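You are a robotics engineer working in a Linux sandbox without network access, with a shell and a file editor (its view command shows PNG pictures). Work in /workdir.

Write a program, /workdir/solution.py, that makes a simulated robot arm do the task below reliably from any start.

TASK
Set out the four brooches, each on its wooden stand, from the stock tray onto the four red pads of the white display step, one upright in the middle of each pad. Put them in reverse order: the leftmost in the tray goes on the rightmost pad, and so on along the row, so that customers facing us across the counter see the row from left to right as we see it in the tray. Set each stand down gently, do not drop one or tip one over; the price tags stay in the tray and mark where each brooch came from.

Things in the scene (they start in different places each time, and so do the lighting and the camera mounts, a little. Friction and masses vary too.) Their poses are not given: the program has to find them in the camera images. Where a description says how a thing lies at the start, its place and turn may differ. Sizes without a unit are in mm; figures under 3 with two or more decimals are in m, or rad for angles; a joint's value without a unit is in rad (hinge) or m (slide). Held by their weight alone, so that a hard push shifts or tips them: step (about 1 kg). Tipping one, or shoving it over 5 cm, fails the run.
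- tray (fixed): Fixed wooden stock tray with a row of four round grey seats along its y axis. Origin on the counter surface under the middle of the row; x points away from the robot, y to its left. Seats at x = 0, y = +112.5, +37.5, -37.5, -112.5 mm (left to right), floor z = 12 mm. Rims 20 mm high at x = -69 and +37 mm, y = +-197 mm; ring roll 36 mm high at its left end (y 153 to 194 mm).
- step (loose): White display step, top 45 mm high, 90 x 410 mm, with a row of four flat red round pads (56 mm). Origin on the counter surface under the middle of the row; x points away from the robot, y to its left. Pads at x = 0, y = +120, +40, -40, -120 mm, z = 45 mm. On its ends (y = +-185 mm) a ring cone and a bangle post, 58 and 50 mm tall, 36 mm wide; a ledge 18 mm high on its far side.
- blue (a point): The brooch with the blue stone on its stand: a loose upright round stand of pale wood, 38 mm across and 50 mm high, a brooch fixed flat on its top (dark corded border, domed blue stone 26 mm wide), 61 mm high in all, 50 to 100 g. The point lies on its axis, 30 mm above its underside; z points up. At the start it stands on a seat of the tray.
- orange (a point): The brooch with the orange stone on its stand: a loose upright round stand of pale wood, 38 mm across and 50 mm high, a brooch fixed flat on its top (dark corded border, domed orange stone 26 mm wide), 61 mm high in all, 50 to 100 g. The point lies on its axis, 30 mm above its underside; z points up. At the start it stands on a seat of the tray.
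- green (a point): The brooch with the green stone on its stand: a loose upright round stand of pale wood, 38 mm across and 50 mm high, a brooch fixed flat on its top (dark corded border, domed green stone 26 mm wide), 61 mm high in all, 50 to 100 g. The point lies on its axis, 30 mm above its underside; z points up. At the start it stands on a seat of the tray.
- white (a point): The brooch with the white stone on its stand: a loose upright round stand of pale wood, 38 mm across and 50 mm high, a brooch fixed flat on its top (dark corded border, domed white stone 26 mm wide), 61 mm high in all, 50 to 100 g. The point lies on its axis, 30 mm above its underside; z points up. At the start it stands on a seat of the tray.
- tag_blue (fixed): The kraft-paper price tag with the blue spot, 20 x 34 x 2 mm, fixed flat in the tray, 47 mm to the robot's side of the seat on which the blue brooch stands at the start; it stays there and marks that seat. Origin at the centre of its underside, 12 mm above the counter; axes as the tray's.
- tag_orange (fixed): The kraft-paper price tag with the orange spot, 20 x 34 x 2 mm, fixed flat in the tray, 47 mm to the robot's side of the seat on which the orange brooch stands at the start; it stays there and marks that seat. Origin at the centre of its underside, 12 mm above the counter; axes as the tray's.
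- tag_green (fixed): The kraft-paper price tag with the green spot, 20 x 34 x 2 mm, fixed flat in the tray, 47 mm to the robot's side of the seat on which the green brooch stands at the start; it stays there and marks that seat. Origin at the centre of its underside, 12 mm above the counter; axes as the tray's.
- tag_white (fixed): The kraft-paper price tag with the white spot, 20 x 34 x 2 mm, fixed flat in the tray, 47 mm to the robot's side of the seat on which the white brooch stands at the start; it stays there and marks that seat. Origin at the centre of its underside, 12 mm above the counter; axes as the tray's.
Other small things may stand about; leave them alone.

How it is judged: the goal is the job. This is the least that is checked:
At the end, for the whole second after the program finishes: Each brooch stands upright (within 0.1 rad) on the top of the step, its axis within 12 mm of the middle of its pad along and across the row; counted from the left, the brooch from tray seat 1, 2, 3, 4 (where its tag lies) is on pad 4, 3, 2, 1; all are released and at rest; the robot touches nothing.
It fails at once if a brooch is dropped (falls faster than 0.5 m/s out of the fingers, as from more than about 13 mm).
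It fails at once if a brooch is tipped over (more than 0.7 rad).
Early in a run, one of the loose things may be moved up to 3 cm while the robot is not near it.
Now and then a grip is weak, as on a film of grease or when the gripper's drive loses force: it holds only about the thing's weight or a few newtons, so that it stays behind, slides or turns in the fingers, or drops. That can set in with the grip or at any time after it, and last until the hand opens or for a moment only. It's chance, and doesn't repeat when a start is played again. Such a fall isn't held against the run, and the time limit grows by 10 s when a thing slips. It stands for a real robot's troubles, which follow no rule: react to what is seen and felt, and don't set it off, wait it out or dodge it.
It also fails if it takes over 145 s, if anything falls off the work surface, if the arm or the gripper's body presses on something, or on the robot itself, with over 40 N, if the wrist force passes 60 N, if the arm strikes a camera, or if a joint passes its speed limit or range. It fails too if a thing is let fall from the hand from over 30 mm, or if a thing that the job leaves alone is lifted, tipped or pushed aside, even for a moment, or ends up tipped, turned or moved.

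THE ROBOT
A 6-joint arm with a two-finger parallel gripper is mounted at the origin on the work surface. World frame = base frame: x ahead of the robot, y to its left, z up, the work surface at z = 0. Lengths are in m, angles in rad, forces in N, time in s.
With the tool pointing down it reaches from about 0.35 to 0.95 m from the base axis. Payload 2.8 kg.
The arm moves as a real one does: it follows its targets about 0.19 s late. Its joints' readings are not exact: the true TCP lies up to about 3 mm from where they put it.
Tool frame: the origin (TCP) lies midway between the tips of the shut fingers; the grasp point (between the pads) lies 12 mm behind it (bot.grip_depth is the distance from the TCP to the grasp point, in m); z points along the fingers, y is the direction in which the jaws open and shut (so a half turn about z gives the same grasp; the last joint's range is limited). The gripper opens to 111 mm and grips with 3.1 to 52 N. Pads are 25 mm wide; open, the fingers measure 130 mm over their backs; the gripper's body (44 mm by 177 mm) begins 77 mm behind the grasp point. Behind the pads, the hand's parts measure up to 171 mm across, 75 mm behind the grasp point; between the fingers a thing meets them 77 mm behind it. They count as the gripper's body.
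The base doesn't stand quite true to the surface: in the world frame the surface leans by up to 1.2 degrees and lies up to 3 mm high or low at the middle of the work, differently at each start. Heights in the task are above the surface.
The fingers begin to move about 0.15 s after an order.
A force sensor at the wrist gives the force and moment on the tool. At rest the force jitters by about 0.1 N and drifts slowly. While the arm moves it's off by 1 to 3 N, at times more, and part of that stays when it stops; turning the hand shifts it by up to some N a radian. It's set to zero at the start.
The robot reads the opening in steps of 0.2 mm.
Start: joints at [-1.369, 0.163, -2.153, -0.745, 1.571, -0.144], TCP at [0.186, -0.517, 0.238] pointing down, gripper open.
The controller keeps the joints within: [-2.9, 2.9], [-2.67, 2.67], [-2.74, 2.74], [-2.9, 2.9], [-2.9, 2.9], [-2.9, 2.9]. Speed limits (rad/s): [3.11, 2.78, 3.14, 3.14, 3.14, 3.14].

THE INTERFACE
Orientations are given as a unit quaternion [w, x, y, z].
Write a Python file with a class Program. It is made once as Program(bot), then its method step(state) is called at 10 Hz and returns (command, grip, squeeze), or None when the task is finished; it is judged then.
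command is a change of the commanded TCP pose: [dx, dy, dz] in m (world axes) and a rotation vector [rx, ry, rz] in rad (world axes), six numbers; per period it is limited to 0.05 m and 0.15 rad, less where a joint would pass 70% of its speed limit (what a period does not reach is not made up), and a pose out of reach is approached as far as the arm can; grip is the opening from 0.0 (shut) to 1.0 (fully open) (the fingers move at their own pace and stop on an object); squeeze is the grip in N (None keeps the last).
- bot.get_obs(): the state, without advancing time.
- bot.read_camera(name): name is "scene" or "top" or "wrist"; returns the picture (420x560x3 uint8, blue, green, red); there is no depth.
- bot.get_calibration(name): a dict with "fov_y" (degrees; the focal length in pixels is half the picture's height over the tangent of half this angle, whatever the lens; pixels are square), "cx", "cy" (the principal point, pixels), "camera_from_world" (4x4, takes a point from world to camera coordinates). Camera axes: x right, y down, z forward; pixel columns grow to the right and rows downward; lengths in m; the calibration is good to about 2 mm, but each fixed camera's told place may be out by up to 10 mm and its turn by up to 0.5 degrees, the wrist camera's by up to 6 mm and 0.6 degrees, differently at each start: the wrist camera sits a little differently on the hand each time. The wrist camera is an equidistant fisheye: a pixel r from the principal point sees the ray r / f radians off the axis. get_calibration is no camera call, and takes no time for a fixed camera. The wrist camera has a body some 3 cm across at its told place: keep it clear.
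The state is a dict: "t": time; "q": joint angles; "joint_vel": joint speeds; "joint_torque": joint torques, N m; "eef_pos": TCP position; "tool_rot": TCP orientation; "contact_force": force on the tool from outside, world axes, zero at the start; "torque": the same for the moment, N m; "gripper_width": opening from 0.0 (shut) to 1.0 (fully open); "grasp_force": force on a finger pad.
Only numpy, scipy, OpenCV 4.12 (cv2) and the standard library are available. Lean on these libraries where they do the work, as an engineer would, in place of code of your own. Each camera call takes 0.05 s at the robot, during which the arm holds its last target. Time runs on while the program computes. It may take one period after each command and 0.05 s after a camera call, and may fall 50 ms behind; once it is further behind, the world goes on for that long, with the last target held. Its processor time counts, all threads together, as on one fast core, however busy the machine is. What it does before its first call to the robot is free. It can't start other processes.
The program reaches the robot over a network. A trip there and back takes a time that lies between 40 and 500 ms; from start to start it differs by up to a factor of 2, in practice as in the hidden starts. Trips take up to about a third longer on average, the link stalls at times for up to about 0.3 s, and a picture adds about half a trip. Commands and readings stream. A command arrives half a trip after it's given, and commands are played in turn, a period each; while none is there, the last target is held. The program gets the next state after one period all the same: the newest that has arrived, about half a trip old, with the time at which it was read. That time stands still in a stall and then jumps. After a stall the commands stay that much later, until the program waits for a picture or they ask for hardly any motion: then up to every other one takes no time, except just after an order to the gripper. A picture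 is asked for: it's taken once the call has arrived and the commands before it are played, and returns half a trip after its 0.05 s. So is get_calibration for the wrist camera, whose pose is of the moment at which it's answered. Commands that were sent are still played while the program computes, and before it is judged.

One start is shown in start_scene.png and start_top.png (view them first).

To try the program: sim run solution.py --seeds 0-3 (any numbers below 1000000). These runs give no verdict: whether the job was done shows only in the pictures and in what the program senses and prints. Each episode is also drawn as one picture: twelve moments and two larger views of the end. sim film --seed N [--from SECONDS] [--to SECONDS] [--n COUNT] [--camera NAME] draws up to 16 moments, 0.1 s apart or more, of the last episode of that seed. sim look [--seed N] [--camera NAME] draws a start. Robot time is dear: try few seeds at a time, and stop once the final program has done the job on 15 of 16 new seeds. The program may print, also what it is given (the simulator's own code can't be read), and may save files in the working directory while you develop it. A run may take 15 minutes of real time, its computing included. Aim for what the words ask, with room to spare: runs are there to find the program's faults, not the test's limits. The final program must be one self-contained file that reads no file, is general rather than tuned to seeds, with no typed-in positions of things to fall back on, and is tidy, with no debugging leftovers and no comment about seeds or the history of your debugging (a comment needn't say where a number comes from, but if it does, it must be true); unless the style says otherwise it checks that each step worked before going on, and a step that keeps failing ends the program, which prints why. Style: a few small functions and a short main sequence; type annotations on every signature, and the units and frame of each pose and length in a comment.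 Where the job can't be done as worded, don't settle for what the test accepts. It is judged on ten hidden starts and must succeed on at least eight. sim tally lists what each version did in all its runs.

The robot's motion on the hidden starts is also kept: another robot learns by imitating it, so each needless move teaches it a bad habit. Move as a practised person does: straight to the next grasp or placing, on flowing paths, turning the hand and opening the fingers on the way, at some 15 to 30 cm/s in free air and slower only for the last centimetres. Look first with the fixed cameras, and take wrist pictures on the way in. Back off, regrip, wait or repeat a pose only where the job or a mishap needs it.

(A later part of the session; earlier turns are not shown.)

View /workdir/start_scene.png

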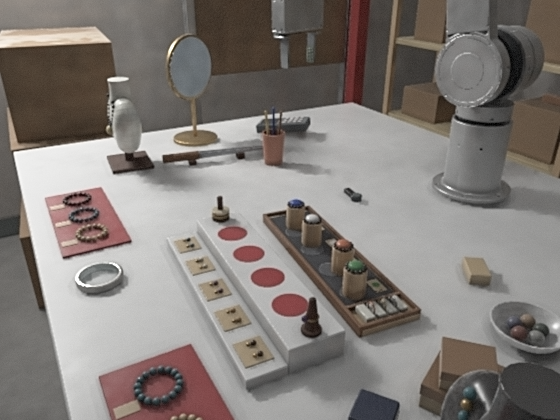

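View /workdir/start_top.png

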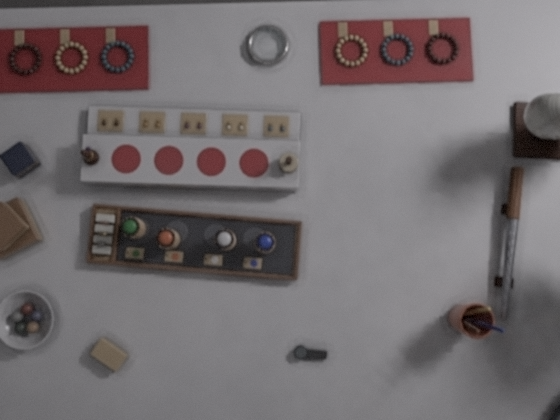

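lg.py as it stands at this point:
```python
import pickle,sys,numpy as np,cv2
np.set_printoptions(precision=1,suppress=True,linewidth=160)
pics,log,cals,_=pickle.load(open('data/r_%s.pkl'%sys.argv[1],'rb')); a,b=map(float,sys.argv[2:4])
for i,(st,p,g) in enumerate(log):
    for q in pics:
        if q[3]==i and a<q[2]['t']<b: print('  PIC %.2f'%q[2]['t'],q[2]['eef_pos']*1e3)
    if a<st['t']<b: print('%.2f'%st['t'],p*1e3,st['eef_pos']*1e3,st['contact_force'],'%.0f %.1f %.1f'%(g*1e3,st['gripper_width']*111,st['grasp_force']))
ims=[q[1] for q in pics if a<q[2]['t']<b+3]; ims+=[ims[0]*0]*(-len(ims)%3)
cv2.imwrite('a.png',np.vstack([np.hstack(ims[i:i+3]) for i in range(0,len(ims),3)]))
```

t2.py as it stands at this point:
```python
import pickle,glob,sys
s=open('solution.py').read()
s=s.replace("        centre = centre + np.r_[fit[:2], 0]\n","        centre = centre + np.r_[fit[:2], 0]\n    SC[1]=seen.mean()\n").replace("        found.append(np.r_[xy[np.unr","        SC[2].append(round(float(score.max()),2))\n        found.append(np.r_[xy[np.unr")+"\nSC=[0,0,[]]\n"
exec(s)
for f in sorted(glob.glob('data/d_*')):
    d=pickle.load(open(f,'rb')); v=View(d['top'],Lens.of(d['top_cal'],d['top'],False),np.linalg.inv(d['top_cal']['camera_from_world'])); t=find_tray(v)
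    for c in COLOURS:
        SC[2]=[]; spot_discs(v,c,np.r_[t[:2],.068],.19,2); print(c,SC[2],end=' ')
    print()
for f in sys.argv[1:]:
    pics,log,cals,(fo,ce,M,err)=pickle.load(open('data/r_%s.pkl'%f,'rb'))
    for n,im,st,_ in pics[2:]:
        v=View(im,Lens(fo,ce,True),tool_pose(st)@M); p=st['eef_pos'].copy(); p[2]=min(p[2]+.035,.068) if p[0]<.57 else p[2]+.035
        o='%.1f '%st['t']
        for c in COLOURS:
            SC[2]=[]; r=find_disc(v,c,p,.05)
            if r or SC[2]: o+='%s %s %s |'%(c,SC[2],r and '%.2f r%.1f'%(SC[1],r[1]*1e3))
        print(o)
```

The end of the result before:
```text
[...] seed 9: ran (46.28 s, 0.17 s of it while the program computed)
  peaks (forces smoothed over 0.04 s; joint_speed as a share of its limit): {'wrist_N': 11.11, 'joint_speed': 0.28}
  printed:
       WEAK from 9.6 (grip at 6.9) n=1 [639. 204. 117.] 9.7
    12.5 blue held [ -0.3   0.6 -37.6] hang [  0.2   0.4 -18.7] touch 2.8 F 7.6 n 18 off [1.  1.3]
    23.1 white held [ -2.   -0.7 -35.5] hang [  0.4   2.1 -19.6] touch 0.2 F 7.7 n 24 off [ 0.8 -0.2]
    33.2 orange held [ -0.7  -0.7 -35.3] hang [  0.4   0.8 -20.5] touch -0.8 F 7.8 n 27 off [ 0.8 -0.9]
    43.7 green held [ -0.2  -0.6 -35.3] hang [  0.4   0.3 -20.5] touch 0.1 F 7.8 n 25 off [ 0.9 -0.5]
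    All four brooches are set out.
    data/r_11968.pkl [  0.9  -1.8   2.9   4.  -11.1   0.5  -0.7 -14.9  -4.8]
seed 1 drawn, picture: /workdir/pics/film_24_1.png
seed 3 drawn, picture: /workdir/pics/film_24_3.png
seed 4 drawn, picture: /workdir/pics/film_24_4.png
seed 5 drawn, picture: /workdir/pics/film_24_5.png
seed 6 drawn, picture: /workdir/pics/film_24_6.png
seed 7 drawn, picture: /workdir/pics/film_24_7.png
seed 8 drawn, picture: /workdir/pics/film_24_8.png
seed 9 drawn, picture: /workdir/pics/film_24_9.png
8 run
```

```bash
cd /workdir; python3 lg.py 59087 9.8 12.9; echo; python3 lg.py 11968 9 11; echo; python3 lg.py 30171 25 27.4; echo; python3 lg.py 6629 37.5 40; echo;  python3 lg.py 20605 4.5 9; sed -i 's/SC\[2\]=\[\]; spot_discs(v,c,np.r_\[t\[:2\],.068\],.19,2); print(c,SC\[2\],end=. .)/SC[2]=[]; p=spot_discs(v,c,np.r_[lay_out(t,np.array([0,-.025])),.068],.172,2); print(c,SC[2],np.round(1e3*(p[-1][:2]-t[:2])),end=" ")/' t2.py; python3 t2.py
```

View /workdir/pics/film_24_4.png

```text
9.82 [674.6  60.9  93.1] [657.1  56.4  94. ] [ 0.8 -0.  -0.7] 0 37.4 20.0
  PIC 10.43 [674.4  60.3  94. ]
9.92 [674.7  60.6  91.3] [665.3  58.7  93.9] [ 0.2  1.  -0.9] 0 37.4 20.0
10.53 [675.   60.2  87.8] [674.5  60.3  93.9] [-0.1  0.3 -1. ] 0 37.4 20.0
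10.62 [675.   60.1  85.9] [674.6  60.3  93.8] [-0.1  0.3 -0.7] 0 37.4 20.0
10.71 [675.   60.1  82.7] [674.6  60.3  93.8] [-0.3  0.1 -0.8] 0 37.4 20.0
10.83 [675.   60.1  78.5] [674.6  60.3  93.8] [-0.3  0.1 -0.3] 0 37.6 6.7
10.93 [675.   60.1  73.8] [674.5  60.3  93. ] [-1.   0.4 -0.8] 0 37.4 20.0
10.97 [675.   60.1  69.5] [674.3  60.3  92.4] [-1.   0.3 -0.6] 0 37.4 20.0
11.02 [675.   60.1  66.1] [673.9  60.3  90.9] [ 0.3  1.  -0.7] 0 37.4 20.0
11.21 [675.   60.1  64.1] [674.   60.3  85.4] [-0.7  0.5 -0.9] 0 37.4 20.0
11.32 [675.   60.1  63.3] [674.7  60.3  82.9] [ 0.1  0.2 -0.2] 0 37.4 20.0
11.43 [675.   60.1  63.3] [674.9  60.3  79.7] [-0.5  0.9 -1.1] 0 37.4 20.0
11.53 [675.   60.1  63. ] [675.5  60.3  78.3] [ 0.4  0.2 -0.8] 0 37.4 20.0
11.60 [675.   60.1  62.7] [675.9  60.3  76.8] [ 0.4  0.6 -0.2] 0 37.4 20.0
11.73 [675.   60.1  62.4] [675.9  60.3  71.4] [ 0.3  0.4 -0.2] 0 37.4 20.0
11.82 [675.   60.1  62.1] [675.7  60.3  68.1] [-0.1 -0.5 -0.5] 0 37.4 20.0
11.90 [675.   60.1  61.8] [675.6  60.3  65.9] [-0.5  0.   0.1] 0 37.4 20.0
12.02 [675.   60.1  65.9] [676.6  60.3  65.9] [-2.1  0.   9.5] 68 37.4 20.0
12.12 [675.   60.1  65.9] [676.8  60.3  65.8] [-3.3  0.2 10.9] 68 37.4 20.0
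12.23 [675.   60.1  65.9] [677.1  60.3  65.8] [-3.6  0.3 13.6] 68 37.4 20.0
  PIC 12.82 [675.6  60.3  63.9]
12.32 [675.   60.1  66.8] [677.3  60.3  65.8] [-4.   0.6 15.7] 68 37.4 20.0

9.02 [638.9 206.6 115.2] [581.6  90.9 118.1] [-0.9 -0.4 -1.9] 0 37.6 20.0
9.14 [641.8 212.3 115.2] [598.7 124.1 117.9] [-1.2  0.8 -0.5] 0 37.6 20.0
9.23 [643.1 214.8 115.2] [609.8 146.  117.7] [ 0.7  0.4 -0.7] 0 37.6 20.0
9.32 [643.3 215.2 115.2] [619.4 165.  117.5] [-0.7 -0.5 -3.3] 0 37.6 20.0
9.44 [643.3 215.2 115.2] [629.  184.3 117.3] [-1.2 -1.1 -2.3] 0 37.6 20.0
9.54 [643.3 215.2 115.2] [635.  196.4 117.2] [-0.2 -0.2 -1.7] 0 37.6 20.0
9.63 [643.3 215.2 115.2] [639.1 204.5 117. ] [-0.6  0.6 -0.8] 0 37.8 9.7
9.71 [643.3 215.2 115.2] [641.1 209.  116.6] [ 0.2 -0.4 -0.8] 0 37.4 20.0
  PIC 10.26 [643.4 214.6 115.9]
9.83 [643.5 215.4 114. ] [642.5 212.7 116. ] [-0.3 -0.4 -0.8] 0 37.4 20.0
10.36 [644.7 216.4 108.4] [643.4 214.7 115.8] [-0.  -0.2 -1.4] 0 37.4 20.0
10.43 [646.7 218.   98.7] [643.4 214.7 115.8] [-0.1 -0.4 -1.2] 0 37.4 20.0
10.56 [648.6 219.6  88. ] [643.4 214.7 115.8] [-0.  -0.1 -1.3] 0 37.4 20.0
10.66 [649.6 220.4  79.9] [643.4 214.8 115.5] [-0.1 -0.5 -1.6] 0 37.4 20.0
10.76 [649.7 220.6  74.9] [643.2 215.  113.9] [-0.4 -0.7 -0.3] 0 37.4 20.0
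10.85 [649.7 220.6  70.3] [643.3 215.5 109.5] [ 0.1 -0.9  0.4] 0 37.4 20.0
10.96 [649.7 220.6  66. ] [645.7 217.  101.6] [ 0.6 -0.1  0.3] 0 37.4 20.0

25.06 [650.8 137.9  93.4] [651.2 138.1  99.2] [-0.2 -0.3 -0.6] 0 37.6 20.0
25.15 [650.8 137.9  91.5] [651.2 138.2  99.1] [-0.1 -0.3 -0.6] 0 37.6 20.0
25.24 [650.8 137.9  88.3] [651.2 138.1  99.1] [ 0.2 -0.2 -0.5] 0 37.6 20.0
25.32 [650.8 137.9  84. ] [651.2 138.2  99.1] [ 0.2 -0.3 -0.5] 0 37.4 20.0
25.44 [650.8 137.9  79.4] [651.  138.1  98.3] [ 0.4 -0.2 -0.5] 0 37.4 20.0
25.55 [650.8 137.9  75.1] [650.2 138.1  95.6] [ 0.  -0.8 -0.7] 0 37.4 20.0
25.65 [650.8 137.9  71.7] [650.7 138.1  93.4] [-0.1 -0.8 -0.5] 0 37.4 20.0
25.75 [650.8 137.9  69.7] [651.5 138.2  91.5] [-0.1 -0.1 -0.8] 0 37.4 20.0
25.84 [650.8 137.9  69. ] [652.2 138.2  89.2] [-0.6  0.1 -0.7] 0 37.4 20.0
25.93 [650.8 137.9  69. ] [652.6 138.3  86.2] [-0.   0.3 -1.3] 0 37.4 20.0
26.06 [650.8 137.9  68.7] [652.4 138.3  80. ] [-0.2 -0.2 -0.8] 0 37.4 20.0
26.15 [650.8 137.9  68.4] [651.4 138.2  75.5] [ 0.1 -0.6 -0.9] 0 37.4 20.0
26.24 [650.8 137.9  68.1] [650.9 138.1  72.4] [-0.2  0.1 -1.5] 0 37.4 20.0
26.34 [650.8 137.9  67.8] [650.8 138.1  70.6] [-0.2  0.6 -0.4] 0 37.4 20.0
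26.43 [650.8 137.9  70.2] [651.1 138.2  70.2] [-0.3  0.1  1.1] 68 37.4 20.0
26.54 [650.8 137.9  70.2] [651.2 138.2  70.2] [-0.3 -0.2  0.5] 68 37.4 20.0
26.62 [650.8 137.9  70.2] [651.3 138.2  70.2] [-0.4 -0.3  2.1] 68 37.4 20.0
  PIC 27.27 [650.5 138.1  68.6]
26.75 [650.8 137.9  71.2] [651.3 138.2  69.7] [0.1 0.  2.1] 68 37.4 20.0
27.34 [650.8 137.9  76.3] [650.1 138.1  68.3] [ 0.1  0.3 -0.5] 68 67.9 0.0

37.58 [478.2 163.5 117.3] [478.3 163.1 123.7] [ 0.2 -0.1 -0.3] 68 68.1 0.0
37.67 [478.2 163.4 107.3] [478.3 163.1 123.8] [ 0.2 -0.  -0.1] 68 68.1 0.0
37.76 [478.3 163.4  92.5] [478.3 163.2 123.8] [ 0.5 -0.2 -0.2] 68 68.1 0.0
37.87 [478.3 163.3  74.9] [478.4 163.2 123.9] [-0.  -0.2 -0.3] 68 68.1 0.0
37.94 [478.3 163.2  57.7] [478.6 163.2 124.2] [-0.3  0.3  0.1] 68 68.1 0.0
38.02 [478.3 163.2  44.2] [479.6 163.4 125.1] [-0.5 -0.3  0.4] 68 68.1 0.0
38.17 [478.3 163.2  36.4] [480.7 163.6 117.5] [-0.2  0.1  1.2] 68 68.1 0.0
38.27 [478.3 163.2  32.9] [480.4 163.5 104.6] [ 2.  -0.2  0.1] 68 68.1 0.0
38.38 [478.3 163.2  31.7] [480.3 163.5  88.8] [ 0.5 -0.6  2. ] 68 68.1 0.0
38.46 [478.3 163.2  31.6] [480.  163.5  74.3] [-0.2  2.5 -0.2] 68 68.1 0.0
38.58 [478.3 163.2  31.6] [478.7 163.2  55.2] [ 1.1  1.  -0.8] 68 68.1 0.0
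38.67 [478.3 163.2  31.6] [477.3 163.   43.7] [-0.2  0.8 -0.1] 0 68.1 0.0
38.77 [478.3 163.2  31.6] [476.2 162.8  36.1] [0.  0.3 0.5] 0 68.1 0.0
  PIC 39.45 [478.1 163.2  32.4]
38.88 [478.3 163.2  32.4] [476.2 162.8  33.5] [ 0.2 -0.3 -0.2] 0 68.1 0.0
39.56 [478.3 163.2  36.6] [478.2 163.2  32.4] [-0.8 -0.3  2.4] 0 37.4 20.0
39.65 [478.3 163.2  45.9] [478.3 163.2  32.4] [-0.6 -0.   2.9] 0 37.4 20.0
39.71 [478.3 163.2  60.1] [478.3 163.2  32.4] [-0.9 -0.2  3.3] 0 37.4 20.0
39.85 [478.3 163.2  77.7] [478.3 163.2  32.4] [-0.8  0.1  3.2] 0 37.4 20.0
39.93 [478.5 162.9  96.5] [478.4 163.2  32.4] [-1.  -0.   3.3] 0 37.4 20.0

4.59 [ 447.8 -227.3   58.3] [ 444.2 -227.3  159.2] [ 0.2  0.9 -0. ] 68 68.1 0.0
4.64 [ 448.2 -227.5   45.1] [ 445.4 -228.2  157.4] [ 0.6 -0.1 -0. ] 68 68.1 0.0
4.78 [ 448.4 -227.5   37.1] [ 448.  -229.7  144.6] [ 0.1 -1.   2.6] 68 68.1 0.0
4.88 [ 448.4 -227.5   33.4] [ 448.8 -230.   131. ] [1.3 2.  2.1] 68 68.1 0.0
4.99 [ 448.4 -227.5   32.1] [ 449.9 -230.3  110.2] [ 0.3  0.  -0.3] 68 68.1 0.0
5.09 [ 448.4 -227.5   32. ] [ 450.7 -230.5   90.8] [ 0.2  2.5 -0.1] 68 68.1 0.0
5.17 [ 448.4 -227.5   32. ] [ 451.  -230.4   74.8] [0.4 0.7 0. ] 68 68.1 0.0
5.27 [ 448.4 -227.5   32. ] [ 450.4 -229.7   58.8] [ 1.4 -0.3  0. ] 0 68.1 0.0
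5.39 [ 448.4 -227.5   32. ] [ 448.8 -228.4   42.6] [-0.8  0.1 -0.1] 0 68.1 0.0
  PIC 5.91 [ 449.1 -228.4   33.7]
5.50 [ 448.4 -227.5   32. ] [ 448.1 -227.8   35.5] [ 0.3  0.2 -0.5] 0 68.1 0.0
6.03 [ 448.4 -227.5   32.8] [ 448.9 -228.3   33.2] [-0.7  0.9  4.9] 0 37.6 20.0
6.12 [ 448.4 -227.5   37.4] [ 449.  -228.3   33.2] [-0.8  1.   4.5] 0 37.6 20.0
6.21 [ 448.4 -227.5   47.2] [ 448.9 -228.3   33.2] [0.4 0.4 0.2] 0 37.6 20.0
6.31 [ 448.4 -227.5   61.3] [ 448.9 -228.3   33. ] [ 0.3  0.1 -0.1] 0 37.6 2.1
6.42 [ 448.5 -227.4   77.4] [ 448.8 -228.3   33. ] [0.1 0.2 0. ] 0 37.6 2.0
6.52 [ 450.  -226.    92.9] [ 448.8 -228.3   33.1] [0.7 0.2 0.1] 0 37.6 2.0
6.62 [ 454.1 -222.   105.1] [ 448.  -227.7   36.6] [ 0.1  0.5 -1.1] 0 37.6 2.0
6.72 [ 461.7 -214.7  112.4] [ 449.1 -228.5   48. ] [-0.8  1.7 -0.7] 0 37.6 2.0
6.82 [ 473.1 -203.8  114.8] [ 449.6 -228.8   61.3] [ 0.2  1.4 -1.8] 0 37.6 2.0
6.89 [ 473.1 -203.8  114.8] [ 449.9 -228.7   72.9] [0.5 1.  0.3] 68 22.8 0.0
6.98 [ 473.1 -203.8  114.8] [ 450.  -226.5   86.3] [2.5 0.2 0.5] 68 4.4 0.0
7.12 [ 472.3 -204.6  114.8] [ 453.8 -220.5  102.4] [ 0.2 -0.3 -1.1] 68 0.4 0.0
7.20 [ 468.4 -208.8  114.8] [ 460.3 -215.   109.5] [-0.5 -0.3  0.1] 68 0.4 0.0
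7.33 [ 461.9 -215.9  114.8] [ 468.8 -206.8  113.5] [1.8 0.8 0.9] 68 1.8 0.0
7.41 [ 455.2 -223.1  114.8] [ 470.9 -204.5  113.5] [ 0.5  0.5 -0.5] 68 9.9 0.0
7.51 [ 450.9 -227.6  114.8] [ 471.5 -204.1  113.5] [ 0.2  0.2 -0.3] 68 21.9 0.0
7.62 [ 449.9 -228.7  114.8] [ 471.6 -204.3  114.1] [ 0.5  1.  -0.2] 68 36.0 0.0
7.72 [ 449.9 -228.7  114.8] [ 470.2 -208.9  115.9] [1.5 0.4 0.8] 68 48.4 0.0
7.81 [ 449.9 -228.7  114.8] [ 465.  -214.7  115.9] [ 1.6 -0.2 -0.6] 68 58.6 0.0
7.91 [ 449.9 -228.7  114.8] [ 457.6 -221.5  115.4] [0.4 1.7 0.1] 68 66.8 0.0
8.00 [ 449.9 -228.7  114.8] [ 453.3 -226.1  115.5] [-0.3  1.4 -0. ] 68 67.9 0.0
  PIC 8.48 [ 450.  -229.1  115.3]
8.09 [ 449.9 -228.7  113.9] [ 451.3 -228.3  115.5] [ 0.  -0.2 -0.7] 68 67.9 0.0
8.57 [ 450.  -228.5  108.7] [ 450.  -229.1  115.3] [ 0.4  0.6 -0.3] 68 68.1 0.0
8.67 [ 450.2 -228.2   98.2] [ 450.  -229.1  115.3] [ 0.5  0.6 -0. ] 68 68.1 0.0
8.78 [ 450.4 -227.7   82.9] [ 450.  -229.1  115.4] [0.6 0.7 0. ] 68 68.1 0.0
8.88 [ 450.6 -227.3   65.9] [ 450.2 -229.4  115.7] [ 0.4  0.2 -0.3] 68 68.1 0.0
8.97 [ 450.7 -227.    51.1] [ 451.2 -230.1  116.8] [1.3 0.4 0.4] 68 68.1 0.0
blue [0.75] [ 11. 107.] orange [0.74] [ 11. -47.] green [0.57] [11. 31.] white [0.82, 0.65] [ -33. -123.] 
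blue [0.73] [ 18. -41.] orange [0.74] [  -4. -147.] green [0.71] [ 34. 105.] white [0.79, 0.7] [-22.  23.] 
blue [0.73] [14. 39.] orange [0.72] [ 22. -37.] green [0.58] [  30. -107.] white [0.84, 0.67] [-42.  95.] 
blue [0.73] [22. 31.] orange [0.71] [  6. -45.] green [0.62] [   8. -121.] white [0.81, 0.68] [-20.  95.] 
blue [0.72] [  -2. -133.] orange [0.76] [24. 31.] green [0.57] [ 16. -39.] white [0.81, 0.66] [-14. 103.] 
blue [0.64] [ 25. -39.] orange [0.66] [ 29. 103.] green [0.33] [  23. -151.] white [0.77, 0.62] [-17.  39.] 
blue [0.77] [ 23. 109.] orange [0.73] [17. 31.] green [0.69] [ 15. -45.] white [0.81, 0.69] [ -39. -127.] 
blue [0.7] [ -21. -149.] orange [0.77] [ 17. -45.] green [0.71] [ 23. 107.] white [0.85, 0.67] [-29.  25.]
```

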